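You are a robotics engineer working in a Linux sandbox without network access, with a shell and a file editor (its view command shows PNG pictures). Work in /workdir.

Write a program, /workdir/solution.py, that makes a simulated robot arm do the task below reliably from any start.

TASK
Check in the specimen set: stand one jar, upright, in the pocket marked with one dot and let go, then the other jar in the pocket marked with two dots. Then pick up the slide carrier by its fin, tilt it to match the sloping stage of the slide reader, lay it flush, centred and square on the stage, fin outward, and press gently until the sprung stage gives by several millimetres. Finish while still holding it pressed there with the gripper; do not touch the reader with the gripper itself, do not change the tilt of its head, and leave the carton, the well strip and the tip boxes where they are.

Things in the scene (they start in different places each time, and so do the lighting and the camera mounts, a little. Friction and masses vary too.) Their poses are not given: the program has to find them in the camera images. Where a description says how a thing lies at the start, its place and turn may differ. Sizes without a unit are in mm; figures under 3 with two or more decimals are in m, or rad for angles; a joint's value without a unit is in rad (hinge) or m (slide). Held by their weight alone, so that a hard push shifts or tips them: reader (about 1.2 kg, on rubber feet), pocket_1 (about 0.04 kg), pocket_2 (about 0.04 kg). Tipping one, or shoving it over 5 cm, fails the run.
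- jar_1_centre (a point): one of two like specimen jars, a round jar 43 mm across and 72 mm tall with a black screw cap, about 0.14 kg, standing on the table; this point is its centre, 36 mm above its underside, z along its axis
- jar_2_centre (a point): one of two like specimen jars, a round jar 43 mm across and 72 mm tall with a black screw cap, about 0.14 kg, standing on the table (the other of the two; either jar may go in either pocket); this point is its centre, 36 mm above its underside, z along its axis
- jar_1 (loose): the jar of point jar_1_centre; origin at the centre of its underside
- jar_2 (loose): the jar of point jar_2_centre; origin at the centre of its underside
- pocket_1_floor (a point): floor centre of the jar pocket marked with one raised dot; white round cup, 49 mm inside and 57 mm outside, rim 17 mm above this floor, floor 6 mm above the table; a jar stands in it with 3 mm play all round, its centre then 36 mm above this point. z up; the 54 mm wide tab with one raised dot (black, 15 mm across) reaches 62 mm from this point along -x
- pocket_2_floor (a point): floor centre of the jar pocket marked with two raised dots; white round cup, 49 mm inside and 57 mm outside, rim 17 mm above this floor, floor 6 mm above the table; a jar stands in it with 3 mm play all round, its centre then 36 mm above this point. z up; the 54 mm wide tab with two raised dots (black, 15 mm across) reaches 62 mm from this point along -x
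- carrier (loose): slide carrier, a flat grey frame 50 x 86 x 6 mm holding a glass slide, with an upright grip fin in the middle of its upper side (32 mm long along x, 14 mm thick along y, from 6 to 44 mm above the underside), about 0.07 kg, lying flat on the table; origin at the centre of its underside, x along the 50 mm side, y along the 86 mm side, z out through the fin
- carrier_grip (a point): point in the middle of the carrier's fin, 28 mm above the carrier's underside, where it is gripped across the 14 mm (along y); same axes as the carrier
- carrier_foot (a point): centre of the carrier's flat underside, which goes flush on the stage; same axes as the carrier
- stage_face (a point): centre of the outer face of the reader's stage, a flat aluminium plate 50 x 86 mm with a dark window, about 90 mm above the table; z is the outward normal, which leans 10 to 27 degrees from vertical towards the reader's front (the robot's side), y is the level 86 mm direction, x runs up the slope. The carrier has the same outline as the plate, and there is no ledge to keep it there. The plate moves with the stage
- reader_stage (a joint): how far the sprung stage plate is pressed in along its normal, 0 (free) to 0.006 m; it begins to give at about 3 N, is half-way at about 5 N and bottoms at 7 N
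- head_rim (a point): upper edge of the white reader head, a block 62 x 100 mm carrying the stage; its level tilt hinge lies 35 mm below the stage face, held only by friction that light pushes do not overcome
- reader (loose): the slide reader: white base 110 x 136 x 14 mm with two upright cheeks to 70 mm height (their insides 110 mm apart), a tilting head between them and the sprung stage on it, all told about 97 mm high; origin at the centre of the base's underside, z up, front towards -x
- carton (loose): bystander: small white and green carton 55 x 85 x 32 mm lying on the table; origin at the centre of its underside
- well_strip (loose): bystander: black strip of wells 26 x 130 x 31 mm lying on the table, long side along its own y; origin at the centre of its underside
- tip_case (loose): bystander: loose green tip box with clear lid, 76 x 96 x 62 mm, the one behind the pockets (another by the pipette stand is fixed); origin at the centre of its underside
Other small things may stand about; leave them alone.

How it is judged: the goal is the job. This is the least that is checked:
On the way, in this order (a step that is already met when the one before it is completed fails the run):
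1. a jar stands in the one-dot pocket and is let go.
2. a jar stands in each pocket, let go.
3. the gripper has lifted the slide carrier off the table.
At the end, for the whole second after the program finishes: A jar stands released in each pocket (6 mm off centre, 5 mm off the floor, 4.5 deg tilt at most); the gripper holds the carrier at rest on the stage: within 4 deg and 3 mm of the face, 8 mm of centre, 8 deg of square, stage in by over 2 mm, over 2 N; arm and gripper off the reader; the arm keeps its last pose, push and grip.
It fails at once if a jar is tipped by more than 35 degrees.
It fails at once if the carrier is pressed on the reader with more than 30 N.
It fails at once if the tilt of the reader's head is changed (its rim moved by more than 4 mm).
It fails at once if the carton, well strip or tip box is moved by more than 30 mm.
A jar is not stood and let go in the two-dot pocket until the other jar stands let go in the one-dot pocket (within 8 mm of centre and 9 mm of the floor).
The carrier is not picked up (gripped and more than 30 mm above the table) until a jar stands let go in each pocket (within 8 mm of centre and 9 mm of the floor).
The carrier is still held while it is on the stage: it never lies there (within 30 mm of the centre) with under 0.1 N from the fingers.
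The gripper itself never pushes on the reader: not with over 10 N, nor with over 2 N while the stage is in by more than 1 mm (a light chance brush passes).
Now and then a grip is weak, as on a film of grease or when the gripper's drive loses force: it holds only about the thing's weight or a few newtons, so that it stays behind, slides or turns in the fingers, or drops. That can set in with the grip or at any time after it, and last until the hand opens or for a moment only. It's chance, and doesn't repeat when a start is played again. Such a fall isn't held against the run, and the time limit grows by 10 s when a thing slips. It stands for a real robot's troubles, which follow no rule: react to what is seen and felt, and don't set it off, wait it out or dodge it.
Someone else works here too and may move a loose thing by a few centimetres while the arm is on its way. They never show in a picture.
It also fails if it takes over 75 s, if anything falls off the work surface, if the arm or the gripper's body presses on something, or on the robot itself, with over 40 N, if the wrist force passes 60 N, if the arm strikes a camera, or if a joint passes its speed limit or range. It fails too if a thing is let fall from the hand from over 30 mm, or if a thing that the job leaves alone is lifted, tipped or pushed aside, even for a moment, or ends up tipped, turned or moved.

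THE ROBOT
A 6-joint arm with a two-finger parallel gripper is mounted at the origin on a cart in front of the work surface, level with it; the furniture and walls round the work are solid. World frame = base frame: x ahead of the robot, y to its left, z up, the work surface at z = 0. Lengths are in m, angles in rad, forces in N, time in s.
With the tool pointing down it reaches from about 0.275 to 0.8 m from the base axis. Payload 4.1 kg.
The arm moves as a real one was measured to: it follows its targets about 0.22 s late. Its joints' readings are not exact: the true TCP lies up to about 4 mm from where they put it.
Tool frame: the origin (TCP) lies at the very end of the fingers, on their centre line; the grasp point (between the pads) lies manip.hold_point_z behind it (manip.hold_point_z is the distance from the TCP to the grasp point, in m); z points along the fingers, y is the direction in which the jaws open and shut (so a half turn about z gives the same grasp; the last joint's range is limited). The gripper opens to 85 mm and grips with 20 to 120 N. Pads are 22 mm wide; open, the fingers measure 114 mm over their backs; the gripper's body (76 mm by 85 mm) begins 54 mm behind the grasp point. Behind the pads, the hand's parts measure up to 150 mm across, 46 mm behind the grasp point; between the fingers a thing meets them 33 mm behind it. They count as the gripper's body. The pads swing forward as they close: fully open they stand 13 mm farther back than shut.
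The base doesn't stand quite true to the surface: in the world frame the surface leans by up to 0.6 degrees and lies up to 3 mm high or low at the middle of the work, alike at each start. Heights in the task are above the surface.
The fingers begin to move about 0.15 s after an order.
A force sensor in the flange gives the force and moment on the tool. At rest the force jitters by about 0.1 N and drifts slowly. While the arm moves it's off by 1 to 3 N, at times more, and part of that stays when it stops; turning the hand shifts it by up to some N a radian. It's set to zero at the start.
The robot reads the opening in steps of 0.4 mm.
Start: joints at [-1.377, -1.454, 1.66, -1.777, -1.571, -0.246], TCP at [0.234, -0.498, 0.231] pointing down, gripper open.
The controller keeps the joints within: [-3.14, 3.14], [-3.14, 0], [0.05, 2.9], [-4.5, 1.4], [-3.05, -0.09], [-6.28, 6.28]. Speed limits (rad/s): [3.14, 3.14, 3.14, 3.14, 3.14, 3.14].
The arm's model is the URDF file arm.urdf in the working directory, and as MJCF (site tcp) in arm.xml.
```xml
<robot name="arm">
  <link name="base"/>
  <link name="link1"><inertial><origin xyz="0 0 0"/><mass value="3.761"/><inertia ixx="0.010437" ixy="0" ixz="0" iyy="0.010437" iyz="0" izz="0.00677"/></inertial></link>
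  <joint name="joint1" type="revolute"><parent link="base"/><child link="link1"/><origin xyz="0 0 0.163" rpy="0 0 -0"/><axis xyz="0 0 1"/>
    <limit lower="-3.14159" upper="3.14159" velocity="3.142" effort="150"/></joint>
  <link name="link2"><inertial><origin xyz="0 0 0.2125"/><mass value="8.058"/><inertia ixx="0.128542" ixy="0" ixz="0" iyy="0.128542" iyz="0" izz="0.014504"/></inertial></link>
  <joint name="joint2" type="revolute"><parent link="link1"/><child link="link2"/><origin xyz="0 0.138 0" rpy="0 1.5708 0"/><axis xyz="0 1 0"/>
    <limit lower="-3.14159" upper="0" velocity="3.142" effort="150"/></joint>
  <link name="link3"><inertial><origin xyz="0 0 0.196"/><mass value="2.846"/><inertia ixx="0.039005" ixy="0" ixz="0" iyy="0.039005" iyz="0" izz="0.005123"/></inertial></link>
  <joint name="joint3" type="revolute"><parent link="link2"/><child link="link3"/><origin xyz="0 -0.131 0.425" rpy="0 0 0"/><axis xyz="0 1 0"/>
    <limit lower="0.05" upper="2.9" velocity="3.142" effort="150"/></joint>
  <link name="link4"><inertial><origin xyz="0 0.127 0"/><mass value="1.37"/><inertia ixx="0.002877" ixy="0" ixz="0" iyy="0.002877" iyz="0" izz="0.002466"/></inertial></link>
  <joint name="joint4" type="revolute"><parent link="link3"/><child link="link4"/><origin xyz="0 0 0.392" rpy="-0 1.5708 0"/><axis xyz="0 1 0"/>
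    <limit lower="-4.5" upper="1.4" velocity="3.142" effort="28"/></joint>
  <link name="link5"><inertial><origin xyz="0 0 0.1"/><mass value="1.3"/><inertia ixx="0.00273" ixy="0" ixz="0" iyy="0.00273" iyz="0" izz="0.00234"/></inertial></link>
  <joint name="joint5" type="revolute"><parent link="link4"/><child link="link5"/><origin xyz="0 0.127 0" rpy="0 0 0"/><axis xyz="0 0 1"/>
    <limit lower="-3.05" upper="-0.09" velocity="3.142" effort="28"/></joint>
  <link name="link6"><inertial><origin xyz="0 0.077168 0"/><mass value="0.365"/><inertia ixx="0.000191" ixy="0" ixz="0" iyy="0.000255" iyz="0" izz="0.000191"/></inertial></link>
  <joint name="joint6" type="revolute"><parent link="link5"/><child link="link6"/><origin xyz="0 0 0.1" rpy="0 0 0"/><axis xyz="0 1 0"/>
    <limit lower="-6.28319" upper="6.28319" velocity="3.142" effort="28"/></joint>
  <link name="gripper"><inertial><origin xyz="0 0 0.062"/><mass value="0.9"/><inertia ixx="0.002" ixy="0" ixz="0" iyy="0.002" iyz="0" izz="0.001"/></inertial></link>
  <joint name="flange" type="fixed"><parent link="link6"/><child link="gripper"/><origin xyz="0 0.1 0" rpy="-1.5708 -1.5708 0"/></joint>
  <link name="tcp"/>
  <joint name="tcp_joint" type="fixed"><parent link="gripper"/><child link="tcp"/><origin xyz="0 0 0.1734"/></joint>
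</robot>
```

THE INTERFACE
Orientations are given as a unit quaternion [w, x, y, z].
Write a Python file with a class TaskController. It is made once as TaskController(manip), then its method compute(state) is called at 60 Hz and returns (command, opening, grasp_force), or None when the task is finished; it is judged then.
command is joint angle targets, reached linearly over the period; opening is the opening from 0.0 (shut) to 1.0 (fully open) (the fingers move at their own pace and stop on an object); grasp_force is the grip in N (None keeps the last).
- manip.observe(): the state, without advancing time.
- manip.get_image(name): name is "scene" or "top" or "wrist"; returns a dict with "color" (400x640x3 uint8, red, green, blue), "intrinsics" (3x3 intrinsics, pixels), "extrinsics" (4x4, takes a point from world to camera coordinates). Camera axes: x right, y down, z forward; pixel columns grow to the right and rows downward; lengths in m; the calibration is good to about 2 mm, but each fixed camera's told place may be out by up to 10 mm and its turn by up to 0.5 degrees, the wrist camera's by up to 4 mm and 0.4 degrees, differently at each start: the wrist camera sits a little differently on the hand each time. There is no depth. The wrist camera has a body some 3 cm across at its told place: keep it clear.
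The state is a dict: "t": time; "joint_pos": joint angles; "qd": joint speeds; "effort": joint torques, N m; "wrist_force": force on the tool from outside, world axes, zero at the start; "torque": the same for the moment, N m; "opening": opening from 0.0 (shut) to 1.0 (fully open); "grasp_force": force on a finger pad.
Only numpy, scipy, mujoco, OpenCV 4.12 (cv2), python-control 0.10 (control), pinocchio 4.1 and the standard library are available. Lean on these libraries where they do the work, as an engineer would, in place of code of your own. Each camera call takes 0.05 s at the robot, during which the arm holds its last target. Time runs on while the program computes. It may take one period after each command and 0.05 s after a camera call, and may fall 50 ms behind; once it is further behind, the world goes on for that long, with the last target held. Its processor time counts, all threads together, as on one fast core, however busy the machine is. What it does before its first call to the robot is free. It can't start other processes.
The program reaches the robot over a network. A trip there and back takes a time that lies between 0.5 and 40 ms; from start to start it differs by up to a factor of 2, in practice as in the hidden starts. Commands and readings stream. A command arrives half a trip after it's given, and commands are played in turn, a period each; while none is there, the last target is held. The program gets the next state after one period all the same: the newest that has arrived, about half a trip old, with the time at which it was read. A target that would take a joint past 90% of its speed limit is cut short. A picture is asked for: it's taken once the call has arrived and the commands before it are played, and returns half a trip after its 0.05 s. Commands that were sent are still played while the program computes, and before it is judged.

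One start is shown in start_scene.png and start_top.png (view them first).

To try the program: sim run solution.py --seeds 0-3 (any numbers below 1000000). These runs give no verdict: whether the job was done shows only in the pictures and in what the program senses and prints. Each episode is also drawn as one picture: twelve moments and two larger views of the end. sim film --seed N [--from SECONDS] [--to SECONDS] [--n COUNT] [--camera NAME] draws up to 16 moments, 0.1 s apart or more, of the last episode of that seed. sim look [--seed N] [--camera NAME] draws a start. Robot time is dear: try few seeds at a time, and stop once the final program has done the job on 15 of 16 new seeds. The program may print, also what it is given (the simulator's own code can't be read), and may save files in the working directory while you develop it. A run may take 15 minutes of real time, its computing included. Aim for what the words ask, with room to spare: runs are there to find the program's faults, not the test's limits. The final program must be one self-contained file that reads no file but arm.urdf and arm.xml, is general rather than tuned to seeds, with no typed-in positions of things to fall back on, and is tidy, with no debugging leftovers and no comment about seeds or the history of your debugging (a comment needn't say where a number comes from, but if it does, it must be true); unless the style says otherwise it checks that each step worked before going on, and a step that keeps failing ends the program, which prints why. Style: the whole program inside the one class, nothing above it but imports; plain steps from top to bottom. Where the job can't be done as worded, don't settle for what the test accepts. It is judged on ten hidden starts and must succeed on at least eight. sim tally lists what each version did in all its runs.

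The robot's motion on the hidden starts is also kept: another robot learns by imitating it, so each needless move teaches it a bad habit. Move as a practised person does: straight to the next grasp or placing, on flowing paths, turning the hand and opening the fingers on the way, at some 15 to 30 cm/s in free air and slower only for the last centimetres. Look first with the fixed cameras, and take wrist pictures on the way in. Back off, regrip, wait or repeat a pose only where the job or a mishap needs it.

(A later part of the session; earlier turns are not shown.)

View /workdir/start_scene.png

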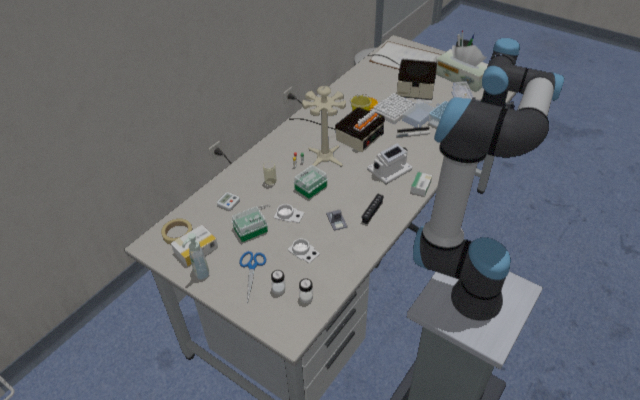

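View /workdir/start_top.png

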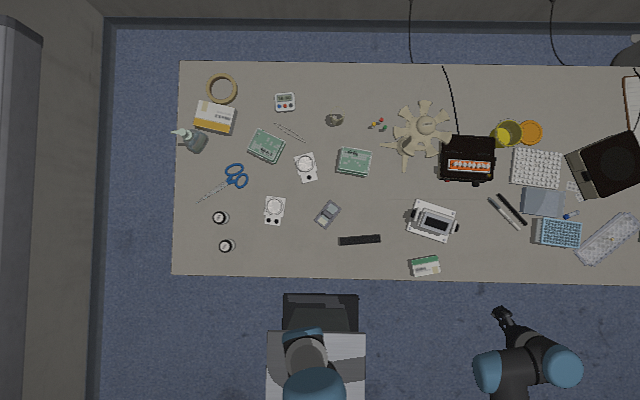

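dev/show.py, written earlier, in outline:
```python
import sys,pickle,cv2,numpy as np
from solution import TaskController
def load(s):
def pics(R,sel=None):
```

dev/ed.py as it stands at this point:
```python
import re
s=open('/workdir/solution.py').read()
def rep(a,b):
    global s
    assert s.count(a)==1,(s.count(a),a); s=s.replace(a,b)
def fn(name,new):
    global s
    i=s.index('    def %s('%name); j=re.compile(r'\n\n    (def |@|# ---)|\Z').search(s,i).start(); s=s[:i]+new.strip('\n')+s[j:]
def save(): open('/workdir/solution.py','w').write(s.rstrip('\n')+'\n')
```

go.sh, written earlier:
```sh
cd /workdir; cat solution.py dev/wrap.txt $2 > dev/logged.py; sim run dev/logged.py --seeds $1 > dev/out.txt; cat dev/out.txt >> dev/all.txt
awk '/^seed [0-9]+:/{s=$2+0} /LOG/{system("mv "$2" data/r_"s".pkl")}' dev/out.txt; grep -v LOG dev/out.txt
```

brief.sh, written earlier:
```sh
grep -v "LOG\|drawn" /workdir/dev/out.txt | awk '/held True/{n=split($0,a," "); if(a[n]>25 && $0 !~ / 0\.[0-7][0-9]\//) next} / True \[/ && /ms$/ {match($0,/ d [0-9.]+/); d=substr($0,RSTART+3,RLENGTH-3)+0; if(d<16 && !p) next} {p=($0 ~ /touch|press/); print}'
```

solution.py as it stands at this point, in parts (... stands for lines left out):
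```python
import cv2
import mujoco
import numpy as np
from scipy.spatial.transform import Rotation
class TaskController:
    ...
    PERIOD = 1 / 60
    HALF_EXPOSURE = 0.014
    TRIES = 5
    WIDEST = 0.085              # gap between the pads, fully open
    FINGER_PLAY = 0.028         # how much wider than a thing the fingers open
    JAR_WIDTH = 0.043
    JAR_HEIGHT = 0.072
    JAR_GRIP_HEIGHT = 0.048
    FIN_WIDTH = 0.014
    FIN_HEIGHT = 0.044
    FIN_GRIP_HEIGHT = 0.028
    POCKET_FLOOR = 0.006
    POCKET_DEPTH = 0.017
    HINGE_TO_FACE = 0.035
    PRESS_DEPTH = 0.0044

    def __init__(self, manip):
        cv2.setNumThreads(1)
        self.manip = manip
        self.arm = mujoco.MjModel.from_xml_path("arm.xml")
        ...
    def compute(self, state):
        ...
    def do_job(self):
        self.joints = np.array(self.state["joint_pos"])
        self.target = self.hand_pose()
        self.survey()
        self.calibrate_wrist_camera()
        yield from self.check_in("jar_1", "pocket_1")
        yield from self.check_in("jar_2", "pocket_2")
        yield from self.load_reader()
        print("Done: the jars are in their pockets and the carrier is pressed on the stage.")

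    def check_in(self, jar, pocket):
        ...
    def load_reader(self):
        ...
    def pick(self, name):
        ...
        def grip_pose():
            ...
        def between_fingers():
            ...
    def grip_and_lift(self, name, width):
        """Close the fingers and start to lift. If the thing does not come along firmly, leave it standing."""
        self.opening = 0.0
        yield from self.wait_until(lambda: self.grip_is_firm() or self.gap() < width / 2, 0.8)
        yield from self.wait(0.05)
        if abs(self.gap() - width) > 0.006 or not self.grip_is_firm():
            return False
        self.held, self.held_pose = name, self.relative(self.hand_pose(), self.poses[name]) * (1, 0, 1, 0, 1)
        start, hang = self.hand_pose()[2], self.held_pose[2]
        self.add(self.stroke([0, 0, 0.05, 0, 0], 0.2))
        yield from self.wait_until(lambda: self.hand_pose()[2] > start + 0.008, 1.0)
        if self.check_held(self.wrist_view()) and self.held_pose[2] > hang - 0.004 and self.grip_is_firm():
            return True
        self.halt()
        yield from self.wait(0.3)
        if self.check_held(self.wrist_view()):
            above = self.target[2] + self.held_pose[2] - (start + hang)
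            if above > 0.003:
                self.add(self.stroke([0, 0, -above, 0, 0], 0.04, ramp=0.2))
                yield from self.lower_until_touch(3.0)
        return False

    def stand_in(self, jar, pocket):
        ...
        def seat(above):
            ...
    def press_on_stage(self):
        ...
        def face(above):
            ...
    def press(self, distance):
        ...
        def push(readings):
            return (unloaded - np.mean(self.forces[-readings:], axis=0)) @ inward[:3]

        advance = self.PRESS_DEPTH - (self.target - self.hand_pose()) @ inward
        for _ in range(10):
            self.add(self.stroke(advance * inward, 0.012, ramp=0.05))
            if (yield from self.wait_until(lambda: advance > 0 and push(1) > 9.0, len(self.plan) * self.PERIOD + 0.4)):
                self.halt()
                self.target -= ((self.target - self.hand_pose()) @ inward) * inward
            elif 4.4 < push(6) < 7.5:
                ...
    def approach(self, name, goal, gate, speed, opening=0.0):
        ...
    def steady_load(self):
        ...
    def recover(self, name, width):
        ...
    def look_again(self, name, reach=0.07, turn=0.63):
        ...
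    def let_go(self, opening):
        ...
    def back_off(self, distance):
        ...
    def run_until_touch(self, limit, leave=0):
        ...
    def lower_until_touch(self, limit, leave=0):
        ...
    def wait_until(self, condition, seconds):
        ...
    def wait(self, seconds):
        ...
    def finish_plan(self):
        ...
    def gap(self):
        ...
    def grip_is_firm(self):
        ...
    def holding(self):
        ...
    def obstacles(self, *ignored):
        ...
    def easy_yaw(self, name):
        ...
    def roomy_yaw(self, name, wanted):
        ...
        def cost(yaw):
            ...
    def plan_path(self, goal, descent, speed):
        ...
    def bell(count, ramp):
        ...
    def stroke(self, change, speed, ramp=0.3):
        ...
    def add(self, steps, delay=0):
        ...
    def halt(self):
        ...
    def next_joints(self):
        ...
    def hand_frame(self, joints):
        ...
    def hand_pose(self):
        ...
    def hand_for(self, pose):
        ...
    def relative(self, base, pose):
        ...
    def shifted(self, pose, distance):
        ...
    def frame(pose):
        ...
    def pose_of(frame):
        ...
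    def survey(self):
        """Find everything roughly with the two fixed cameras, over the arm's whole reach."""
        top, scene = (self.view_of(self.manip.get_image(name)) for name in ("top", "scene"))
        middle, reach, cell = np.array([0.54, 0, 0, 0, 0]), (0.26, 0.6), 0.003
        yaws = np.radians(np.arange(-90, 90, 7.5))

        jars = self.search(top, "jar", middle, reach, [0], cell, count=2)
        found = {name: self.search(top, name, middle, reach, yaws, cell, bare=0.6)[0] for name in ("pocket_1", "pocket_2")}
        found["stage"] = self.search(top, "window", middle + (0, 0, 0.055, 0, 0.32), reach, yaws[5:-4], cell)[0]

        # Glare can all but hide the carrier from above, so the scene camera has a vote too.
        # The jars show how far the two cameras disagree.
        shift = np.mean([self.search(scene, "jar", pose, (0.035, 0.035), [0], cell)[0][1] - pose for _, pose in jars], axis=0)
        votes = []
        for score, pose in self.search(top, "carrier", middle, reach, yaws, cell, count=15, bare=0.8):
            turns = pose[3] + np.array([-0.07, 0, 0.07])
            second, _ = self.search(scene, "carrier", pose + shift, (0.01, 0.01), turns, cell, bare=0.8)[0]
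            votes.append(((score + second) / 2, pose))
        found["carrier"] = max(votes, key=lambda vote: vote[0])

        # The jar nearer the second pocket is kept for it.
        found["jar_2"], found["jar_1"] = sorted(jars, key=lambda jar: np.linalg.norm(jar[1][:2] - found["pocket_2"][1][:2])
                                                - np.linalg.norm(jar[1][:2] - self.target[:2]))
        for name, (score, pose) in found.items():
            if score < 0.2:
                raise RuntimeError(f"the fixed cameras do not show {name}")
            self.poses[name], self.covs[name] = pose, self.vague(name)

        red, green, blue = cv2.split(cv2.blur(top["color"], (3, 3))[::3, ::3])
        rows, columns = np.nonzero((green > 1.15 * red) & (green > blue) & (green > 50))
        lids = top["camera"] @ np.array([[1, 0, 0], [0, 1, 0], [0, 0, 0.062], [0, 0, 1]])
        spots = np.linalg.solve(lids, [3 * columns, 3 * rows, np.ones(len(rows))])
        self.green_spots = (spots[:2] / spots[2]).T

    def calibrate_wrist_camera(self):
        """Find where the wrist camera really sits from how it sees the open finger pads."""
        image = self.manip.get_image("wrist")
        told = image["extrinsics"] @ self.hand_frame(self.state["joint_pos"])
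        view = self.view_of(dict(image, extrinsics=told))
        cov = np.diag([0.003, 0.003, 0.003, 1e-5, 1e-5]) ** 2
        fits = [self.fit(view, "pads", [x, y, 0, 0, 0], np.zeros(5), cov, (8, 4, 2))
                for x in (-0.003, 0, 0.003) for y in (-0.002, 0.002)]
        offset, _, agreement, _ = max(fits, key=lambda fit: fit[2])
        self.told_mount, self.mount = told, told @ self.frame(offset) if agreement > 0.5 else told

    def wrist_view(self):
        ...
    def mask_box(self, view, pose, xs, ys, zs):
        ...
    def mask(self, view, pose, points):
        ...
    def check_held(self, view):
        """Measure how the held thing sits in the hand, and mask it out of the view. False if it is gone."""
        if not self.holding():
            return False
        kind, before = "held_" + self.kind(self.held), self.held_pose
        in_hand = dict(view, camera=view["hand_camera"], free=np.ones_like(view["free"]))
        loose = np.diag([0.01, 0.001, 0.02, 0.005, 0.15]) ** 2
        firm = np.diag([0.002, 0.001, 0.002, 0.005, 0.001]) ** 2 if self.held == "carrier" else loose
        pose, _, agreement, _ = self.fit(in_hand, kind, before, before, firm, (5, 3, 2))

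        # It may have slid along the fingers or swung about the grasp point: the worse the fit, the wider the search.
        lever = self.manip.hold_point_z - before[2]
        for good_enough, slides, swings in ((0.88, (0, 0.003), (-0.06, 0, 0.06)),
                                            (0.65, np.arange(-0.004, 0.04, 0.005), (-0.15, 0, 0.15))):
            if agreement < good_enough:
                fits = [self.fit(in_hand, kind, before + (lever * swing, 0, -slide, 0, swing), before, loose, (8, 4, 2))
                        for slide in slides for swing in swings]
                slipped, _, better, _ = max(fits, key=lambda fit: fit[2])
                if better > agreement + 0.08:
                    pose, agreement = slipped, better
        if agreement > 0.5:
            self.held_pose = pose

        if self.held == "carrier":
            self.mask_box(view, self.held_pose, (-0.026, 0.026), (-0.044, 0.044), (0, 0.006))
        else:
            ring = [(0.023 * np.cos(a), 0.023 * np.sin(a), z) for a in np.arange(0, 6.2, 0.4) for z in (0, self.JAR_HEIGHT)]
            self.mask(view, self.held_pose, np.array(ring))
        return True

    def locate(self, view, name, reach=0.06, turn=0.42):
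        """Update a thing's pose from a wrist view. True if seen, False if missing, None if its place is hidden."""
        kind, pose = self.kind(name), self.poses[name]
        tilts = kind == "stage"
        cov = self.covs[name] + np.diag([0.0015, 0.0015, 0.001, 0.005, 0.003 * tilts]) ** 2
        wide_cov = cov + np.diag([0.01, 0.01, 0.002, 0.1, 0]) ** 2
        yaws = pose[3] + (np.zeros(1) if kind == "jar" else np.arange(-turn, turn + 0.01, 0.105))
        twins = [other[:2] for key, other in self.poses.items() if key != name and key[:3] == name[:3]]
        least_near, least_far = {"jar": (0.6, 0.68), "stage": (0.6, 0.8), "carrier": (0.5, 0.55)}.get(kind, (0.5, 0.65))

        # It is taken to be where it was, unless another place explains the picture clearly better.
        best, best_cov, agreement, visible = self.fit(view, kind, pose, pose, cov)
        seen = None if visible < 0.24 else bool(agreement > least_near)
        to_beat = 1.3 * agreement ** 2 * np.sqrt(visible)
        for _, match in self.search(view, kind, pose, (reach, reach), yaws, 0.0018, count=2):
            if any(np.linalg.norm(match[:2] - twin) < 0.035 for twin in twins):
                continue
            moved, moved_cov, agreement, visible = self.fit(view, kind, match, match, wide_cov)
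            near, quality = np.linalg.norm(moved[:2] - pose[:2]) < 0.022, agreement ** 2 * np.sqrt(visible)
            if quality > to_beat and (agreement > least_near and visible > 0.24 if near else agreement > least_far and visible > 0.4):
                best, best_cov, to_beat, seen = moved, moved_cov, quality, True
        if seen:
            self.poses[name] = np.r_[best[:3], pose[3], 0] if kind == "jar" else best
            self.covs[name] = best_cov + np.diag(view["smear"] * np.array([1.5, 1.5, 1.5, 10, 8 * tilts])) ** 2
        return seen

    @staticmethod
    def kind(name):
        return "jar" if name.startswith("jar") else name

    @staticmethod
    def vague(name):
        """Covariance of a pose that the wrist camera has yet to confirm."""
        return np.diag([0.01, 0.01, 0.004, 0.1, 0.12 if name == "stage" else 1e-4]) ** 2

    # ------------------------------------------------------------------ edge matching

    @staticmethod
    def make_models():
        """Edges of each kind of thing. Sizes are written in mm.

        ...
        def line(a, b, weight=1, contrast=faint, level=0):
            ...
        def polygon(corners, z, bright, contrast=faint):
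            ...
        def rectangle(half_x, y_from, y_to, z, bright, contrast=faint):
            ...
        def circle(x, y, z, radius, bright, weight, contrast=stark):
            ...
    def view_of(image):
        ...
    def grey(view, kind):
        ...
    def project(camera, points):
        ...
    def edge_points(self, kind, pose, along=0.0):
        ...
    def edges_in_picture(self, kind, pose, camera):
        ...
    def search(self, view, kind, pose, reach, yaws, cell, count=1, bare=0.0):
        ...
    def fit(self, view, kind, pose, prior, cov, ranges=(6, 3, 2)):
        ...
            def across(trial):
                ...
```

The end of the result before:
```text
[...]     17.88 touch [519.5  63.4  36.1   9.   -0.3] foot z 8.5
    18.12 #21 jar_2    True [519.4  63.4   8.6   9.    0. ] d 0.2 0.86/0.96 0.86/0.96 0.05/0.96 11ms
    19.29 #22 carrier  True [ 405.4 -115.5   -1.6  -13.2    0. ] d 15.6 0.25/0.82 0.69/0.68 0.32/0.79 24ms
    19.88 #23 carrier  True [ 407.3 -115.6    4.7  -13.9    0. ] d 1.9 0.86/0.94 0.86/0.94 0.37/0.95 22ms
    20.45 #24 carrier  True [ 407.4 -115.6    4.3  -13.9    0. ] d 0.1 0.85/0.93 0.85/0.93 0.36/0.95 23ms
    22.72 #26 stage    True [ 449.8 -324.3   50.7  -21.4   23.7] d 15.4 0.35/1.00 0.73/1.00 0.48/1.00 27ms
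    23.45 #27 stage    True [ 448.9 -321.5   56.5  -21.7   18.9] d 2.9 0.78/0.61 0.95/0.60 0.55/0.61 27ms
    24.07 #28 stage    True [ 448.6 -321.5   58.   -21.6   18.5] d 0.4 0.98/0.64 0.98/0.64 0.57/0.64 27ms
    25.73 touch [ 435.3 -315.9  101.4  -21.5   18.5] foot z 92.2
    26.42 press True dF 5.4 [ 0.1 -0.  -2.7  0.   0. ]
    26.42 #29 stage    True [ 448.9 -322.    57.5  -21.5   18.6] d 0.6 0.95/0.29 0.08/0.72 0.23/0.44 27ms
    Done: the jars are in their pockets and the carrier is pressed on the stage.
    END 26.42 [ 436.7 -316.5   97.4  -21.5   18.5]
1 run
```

```bash
cd /workdir/dev; cat > t18.py <<'E'
from show import *
for s in range(1,20):
  R=load(s);I={r[1]:r for r in R if r[0]=='i'};L=[r for r in R if r[0]=='l' and 'stage'==r[2]];o=''
  p=C.search(C.view_of(I[1][3]),'window',np.array([.54,0,.055,0,.32]),(.26,.6),np.radians(np.arange(-52.5,60,7.5)),.003)[0][1]
  for k in(1,2):
    v=C.view_of(I[k][3])
    if k==2:p=C.search(v,'window',p,(.035,.035),[p[3]],.003)[0][1]
    q,c,a,_=C.fit(v,'stage',p,p,C.vague('stage'),(3,2,2));o+='  %5.1f sd %.1f %.2f'%((q[4]-L[-1][3][4])*57.3,c[4,4]**.5*57,a)
  print(s,'%.1f'%(L[-1][3][4]*57.3),o)
E
python t18.py
```

```text
1 17.2     0.2 sd 2.3 1.00   -0.4 sd 4.4 0.87
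2 17.7     0.0 sd 2.3 1.00   -1.7 sd 4.5 0.87
3 11.6     0.5 sd 2.4 1.00    3.1 sd 4.5 0.85
4 18.7    -0.6 sd 2.2 1.00   -3.8 sd 4.5 0.79
5 17.7    -0.4 sd 2.5 1.00   -2.3 sd 4.7 0.82
6 24.5    -0.6 sd 2.5 0.99   -7.3 sd 5.0 0.80
7 17.5     1.6 sd 2.2 1.00   -1.1 sd 2.9 0.86
8 21.2    -0.8 sd 2.3 1.00   -3.7 sd 4.8 0.83
9 16.0     0.3 sd 2.3 1.00   -0.3 sd 3.9 0.87
10 24.2    -1.5 sd 2.3 1.00   -6.5 sd 4.7 0.83
11 17.3    -0.7 sd 2.3 1.00   -0.6 sd 3.0 0.94
12 22.1    -0.3 sd 2.3 1.00   -2.7 sd 4.1 0.89
13 21.9    -0.4 sd 2.3 1.00   -3.4 sd 4.0 0.87
14 23.9    -1.0 sd 2.2 1.00   -6.1 sd 4.5 0.82
15 23.5    -1.1 sd 2.5 1.00   -8.3 sd 5.0 0.81
16 19.7     0.1 sd 2.3 0.99   -3.7 sd 4.7 0.83
17 14.9    -1.5 sd 2.2 1.00   -1.0 sd 4.6 0.83
18 25.0    -3.1 sd 2.3 1.00   -8.4 sd 4.5 0.79
19 18.6    -1.2 sd 2.2 1.00   -4.6 sd 4.3 0.81
```

```bash
cd /workdir/dev; python - <<'E'
import ed
from ed import *
fn('locate','''
    def locate(self, view, name, reach=0.06, turn=0.42):
        """Update a thing's pose from a wrist view. True if it is seen."""
        kind, pose = self.kind(name), self.poses[name]
        cov = self.covs[name] + np.diag([0.0015, 0.0015, 0.001, 0.005, 0.003 * (kind == "stage")]) ** 2
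        wide_cov = cov + np.diag([0.01, 0.01, 0.002, 0.1, 0]) ** 2
        yaws = pose[3] + (np.zeros(1) if kind == "jar" else np.arange(-turn, turn + 0.01, 0.105))
        twins = [other[:2] for key, other in self.poses.items() if key != name and key[:3] == name[:3]]
        least_near, least_far = {"jar": (0.6, 0.68), "stage": (0.6, 0.8), "carrier": (0.5, 0.55)}.get(kind, (0.5, 0.65))

        # A picture taken at speed shows roughly where a thing is, but misleads as to its height and tilt.
        blurred = view["smear"] > 0.0022
        if blurred:
            cov = wide_cov = np.diag([0.01, 0.01, 1e-4, 0.1, 1e-4]) ** 2
            least_near, least_far = 0.6 * least_near, 0.85 * least_far

        # It is taken to be where it was, unless another place explains the picture clearly better.
        best, best_cov, agreement, visible = self.fit(view, kind, pose, pose, cov)
        seen = agreement > least_near and visible > 0.24
        to_beat = 1.3 * agreement ** 2 * np.sqrt(visible)
        for _, match in self.search(view, kind, pose, (reach, reach), yaws, 0.0018, count=2):
            if any(np.linalg.norm(match[:2] - twin) < 0.035 for twin in twins):
                continue
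            moved, moved_cov, agreement, visible = self.fit(view, kind, match, match, wide_cov)
            if np.linalg.norm(moved[:2] - pose[:2]) < 0.022:
                credible = agreement > least_near and visible > 0.24
            else:
                credible = agreement > least_far and visible > 0.4
            if credible and agreement ** 2 * np.sqrt(visible) > to_beat:
                best, best_cov, to_beat, seen = moved, moved_cov, agreement ** 2 * np.sqrt(visible), True
        if seen:
            self.poses[name] = np.r_[best[:3], pose[3], 0] if kind == "jar" else best
            doubt = np.diag(view["smear"] * np.array([1.5, 1.5, 1.0, 10, 0])) ** 2
            self.covs[name] = (self.covs[name] if blurred else best_cov) + doubt
        return seen
''')
rep('''            self.poses[name], self.covs[name] = pose, self.vague(name)
''','''            self.poses[name], self.covs[name] = pose, self.vague(name)

        # How far the window stands out over the reader's base gives the tilt of the head.
        stage = self.poses["stage"]
        self.poses["stage"], cov, _, _ = self.fit(top, "stage", stage, stage, self.vague("stage"), (3, 2, 2))
        self.covs["stage"][4, 4] = cov[4, 4]
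''')
rep('''        yield from self.check_in("jar_2"''','''        self.share_table_height()
        yield from self.check_in("jar_2"''')
rep('''    def calibrate_wrist_camera(self):''','''    def share_table_height(self):
        """Expect the remaining things at the table height found at the first pocket."""
        table = self.poses["pocket_1"][2]
        for name in ("jar_2", "pocket_2", "carrier"):
            self.poses[name][2] = table
        self.poses["stage"][2] = table + self.HINGE_HEIGHT

    def calibrate_wrist_camera(self):''')
rep("    HINGE_TO_FACE =","    HINGE_HEIGHT = 0.055\n    HINGE_TO_FACE =")
rep("(0, 0, 0.055, 0, 0.32)","(0, 0, self.HINGE_HEIGHT, 0, 0.32)")
save()
E
cat > drop.txt <<'E'
    def next_joints(s):
        s.did = getattr(s, 'did', {}); t = s.state['t']
        if s.held in ('jar_1', 'carrier') and s.held not in s.did and np.linalg.norm(s.target[:2] - s.poses[s.held][:2]) > .005:
            s.did[s.held] = t; print('%.2f INJECT' % t)
        return super().next_joints()
_B2 = TaskController
class TaskController(_B2):
    def compute(s, st):
        r = _B2.compute(s, st)
        if r and any(st['t'] - t < .2 for t in s.did.values()) and s.held: r = r[0], (.52 if s.held != 'carrier' else .2), r[2]
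        return r
E
sed -i 's/jar_2    None/ jar_2    False/' brief.sh; bash go.sh 18-19 dev/drop.txt >/dev/null; bash brief.sh | cut -c1-130
```

```text
seed 18: stopped at 7.61 s: the program stopped with an error, or used up its computing time (7.61 s, 0.64 s of it while the progr
  peaks (forces smoothed over 0.04 s; joint_speed as a share of its limit): {'wrist_N': 4.53, 'joint_speed': 0.28}; upsets: ['jar_
  printed:
    Traceback (most recent call last):
      File "/workdir/dev/logged.py", line 865, in compute
        r = _B2.compute(s, st)
      File "/workdir/dev/logged.py", line 830, in compute
        r = super().compute(st)
      File "/workdir/dev/logged.py", line 52, in compute
        next(self.steps)
        ~~~~^^^^^^^^^^^^
      File "/workdir/dev/logged.py", line 67, in do_job
        yield from self.check_in("jar_1", "pocket_1")
      File "/workdir/dev/logged.py", line 75, in check_in
        if (yield from self.pick(jar)) and (yield from self.stand_in(jar, pocket)):
                                            ^^^^^^^^^^^^^^^^^^^^^^^^^^^^^^^^^^^^^
      File "/workdir/dev/logged.py", line 150, in stand_in
        yield from self.recover(jar, self.JAR_WIDTH)
      File "/workdir/dev/logged.py", line 295, in recover
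        yield from self.look_again(name, reach=0.12, turn=np.pi / 2)
      File "/workdir/dev/logged.py", line 308, in look_again
        if self.held and not self.check_held(view) or self.locate(view, name, reach, turn):
                                                      ~~~~~~~~~~~^^^^^^^^^^^^^^^^^^^^^^^^^
    TypeError: TaskController.locate() takes 3 positional arguments but 5 were given
    5.87 INJECT
    The grip on jar_1 has gone weak.
     6.30 #7   held True [ -0.    0.5 -28.9   0.   -0.1] 0.05/1.00 0.08/1.00 gap 35.8 F 0
     6.38 #8   held False [ -0.    0.5 -28.9   0.   -0.1]  gap 23.6 F 0
    jar_1 has fallen from the fingers.
    Looking for jar_1 again.
seed 19: stopped at 8.22 s: the program stopped with an error, or used up its computing time (8.22 s, 0.6 s of it while the progra
  peaks (forces smoothed over 0.04 s; joint_speed as a share of its limit): {'wrist_N': 4.2, 'joint_speed': 0.3}
  printed:
    Traceback (most recent call last):
      File "/workdir/dev/logged.py", line 865, in compute
        r = _B2.compute(s, st)
      File "/workdir/dev/logged.py", line 830, in compute
        r = super().compute(st)
      File "/workdir/dev/logged.py", line 52, in compute
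        next(self.steps)
        ~~~~^^^^^^^^^^^^
      File "/workdir/dev/logged.py", line 67, in do_job
        yield from self.check_in("jar_1", "pocket_1")
      File "/workdir/dev/logged.py", line 75, in check_in
        if (yield from self.pick(jar)) and (yield from self.stand_in(jar, pocket)):
                                            ^^^^^^^^^^^^^^^^^^^^^^^^^^^^^^^^^^^^^
      File "/workdir/dev/logged.py", line 150, in stand_in
        yield from self.recover(jar, self.JAR_WIDTH)
      File "/workdir/dev/logged.py", line 295, in recover
        yield from self.look_again(name, reach=0.12, turn=np.pi / 2)
      File "/workdir/dev/logged.py", line 308, in look_again
        if self.held and not self.check_held(view) or self.locate(view, name, reach, turn):
                                                      ~~~~~~~~~~~^^^^^^^^^^^^^^^^^^^^^^^^^
    TypeError: TaskController.locate() takes 3 positional arguments but 5 were given
    6.47 INJECT
    The grip on jar_1 has gone weak.
     6.92 #7   held True [  2.6   0.5 -27.4  -0.    1.9] 0.06/1.00 0.14/1.00 gap 34.8 F 0
     7.03 #8   held False [  2.6   0.5 -27.4  -0.    1.9]  gap 19.7 F 0
    jar_1 has fallen from the fingers.
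    Looking for jar_1 again.
2 run
```

```bash
cd /workdir/dev; sed -i 's/def locate(s, v, name, \*\*k)/def locate(s, v, name, *a, **k)/; s/super().locate(v, name, \*\*k)/super().locate(v, name, *a, **k)/' wrap.txt; python - <<'E'
from ed import *
rep('''            self.held_pose = pose

''','''            self.held_pose = pose
        elif not self.grip_is_firm():
            return False

''')
rep('''        self.halt()
        if self.holding():
''','''        self.halt()
        yield from self.wait_until(lambda: not self.holding(), 0.2)
        if self.holding():
''')
save()
E
bash go.sh 18-19 dev/drop.txt >/dev/null; bash brief.sh | cut -c1-130; grep drawn out.txt
```

```text
seed 18: ran (12.09 s, 0.62 s of it while the program computed)
  peaks (forces smoothed over 0.04 s; joint_speed as a share of its limit): {'wrist_N': 4.74, 'joint_speed': 0.28}; upsets: ['jar_
  printed:
     5.60 #6   held True [ -0.4   0.4 -40.    0.   -0.2] 0.08/1.00 1.00/1.00 gap 40.5 F 2
     5.97 #7   held True [ -1.    0.5 -58.9  -0.   -0.3] 0.08/1.00 1.00/1.00 gap 39.8 F 6
    The grip on jar_1 did not hold; gripping again.
    7.83 INJECT
    The grip on jar_1 has gone weak.
     8.27 #10   held False [ -0.2   0.5 -28.8   0.   -0.3] 0.08/1.00 0.14/1.00 gap 35.8 F 0
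    jar_1 has fallen from the fingers.
    Looking for jar_1 again.
     9.43 #11 jar_1    False [410.2 236.8   3.2  -6.    0. ] d 0.0 0.05/1.00 0.16/1.00 0.13/1.00 7ms
    10.52 #12 jar_1    False [410.2 236.8   3.2  -6.    0. ] d 0.0 0.03/1.00 0.18/1.00 0.12/1.00 12ms
    Stopped: jar_1 is not to be seen standing near its last place
    END 10.52 [360.6 242.  255.1  -6.    0. ]
seed 19: ran (10.74 s, 0.58 s of it while the program computed)
  peaks (forces smoothed over 0.04 s; joint_speed as a share of its limit): {'wrist_N': 4.22, 'joint_speed': 0.3}
  printed:
    6.46 INJECT
    The grip on jar_1 has gone weak.
     6.91 #7   held False [  2.6   0.5 -27.6  -0.    2. ] 0.05/1.00 0.11/1.00 gap 37.3 F 0
    jar_1 has fallen from the fingers.
    Looking for jar_1 again.
     8.04 #8 jar_1    False [394.2 404.    3.2   9.    0. ] d 0.0 0.01/1.00 0.16/1.00 0.07/1.00 11ms
     9.13 #9 jar_1    False [394.2 404.    3.2   9.    0. ] d 0.0 0.01/1.00 0.17/1.00 0.04/1.00 8ms
    Stopped: jar_1 is not to be seen standing near its last place
    END 9.13 [345.8 396.3 255.4   9.   -0.2]
2 run
seed 18 drawn, picture: /workdir/pics/film_44_18.png
seed 19 drawn, picture: /workdir/pics/film_44_19.png
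```

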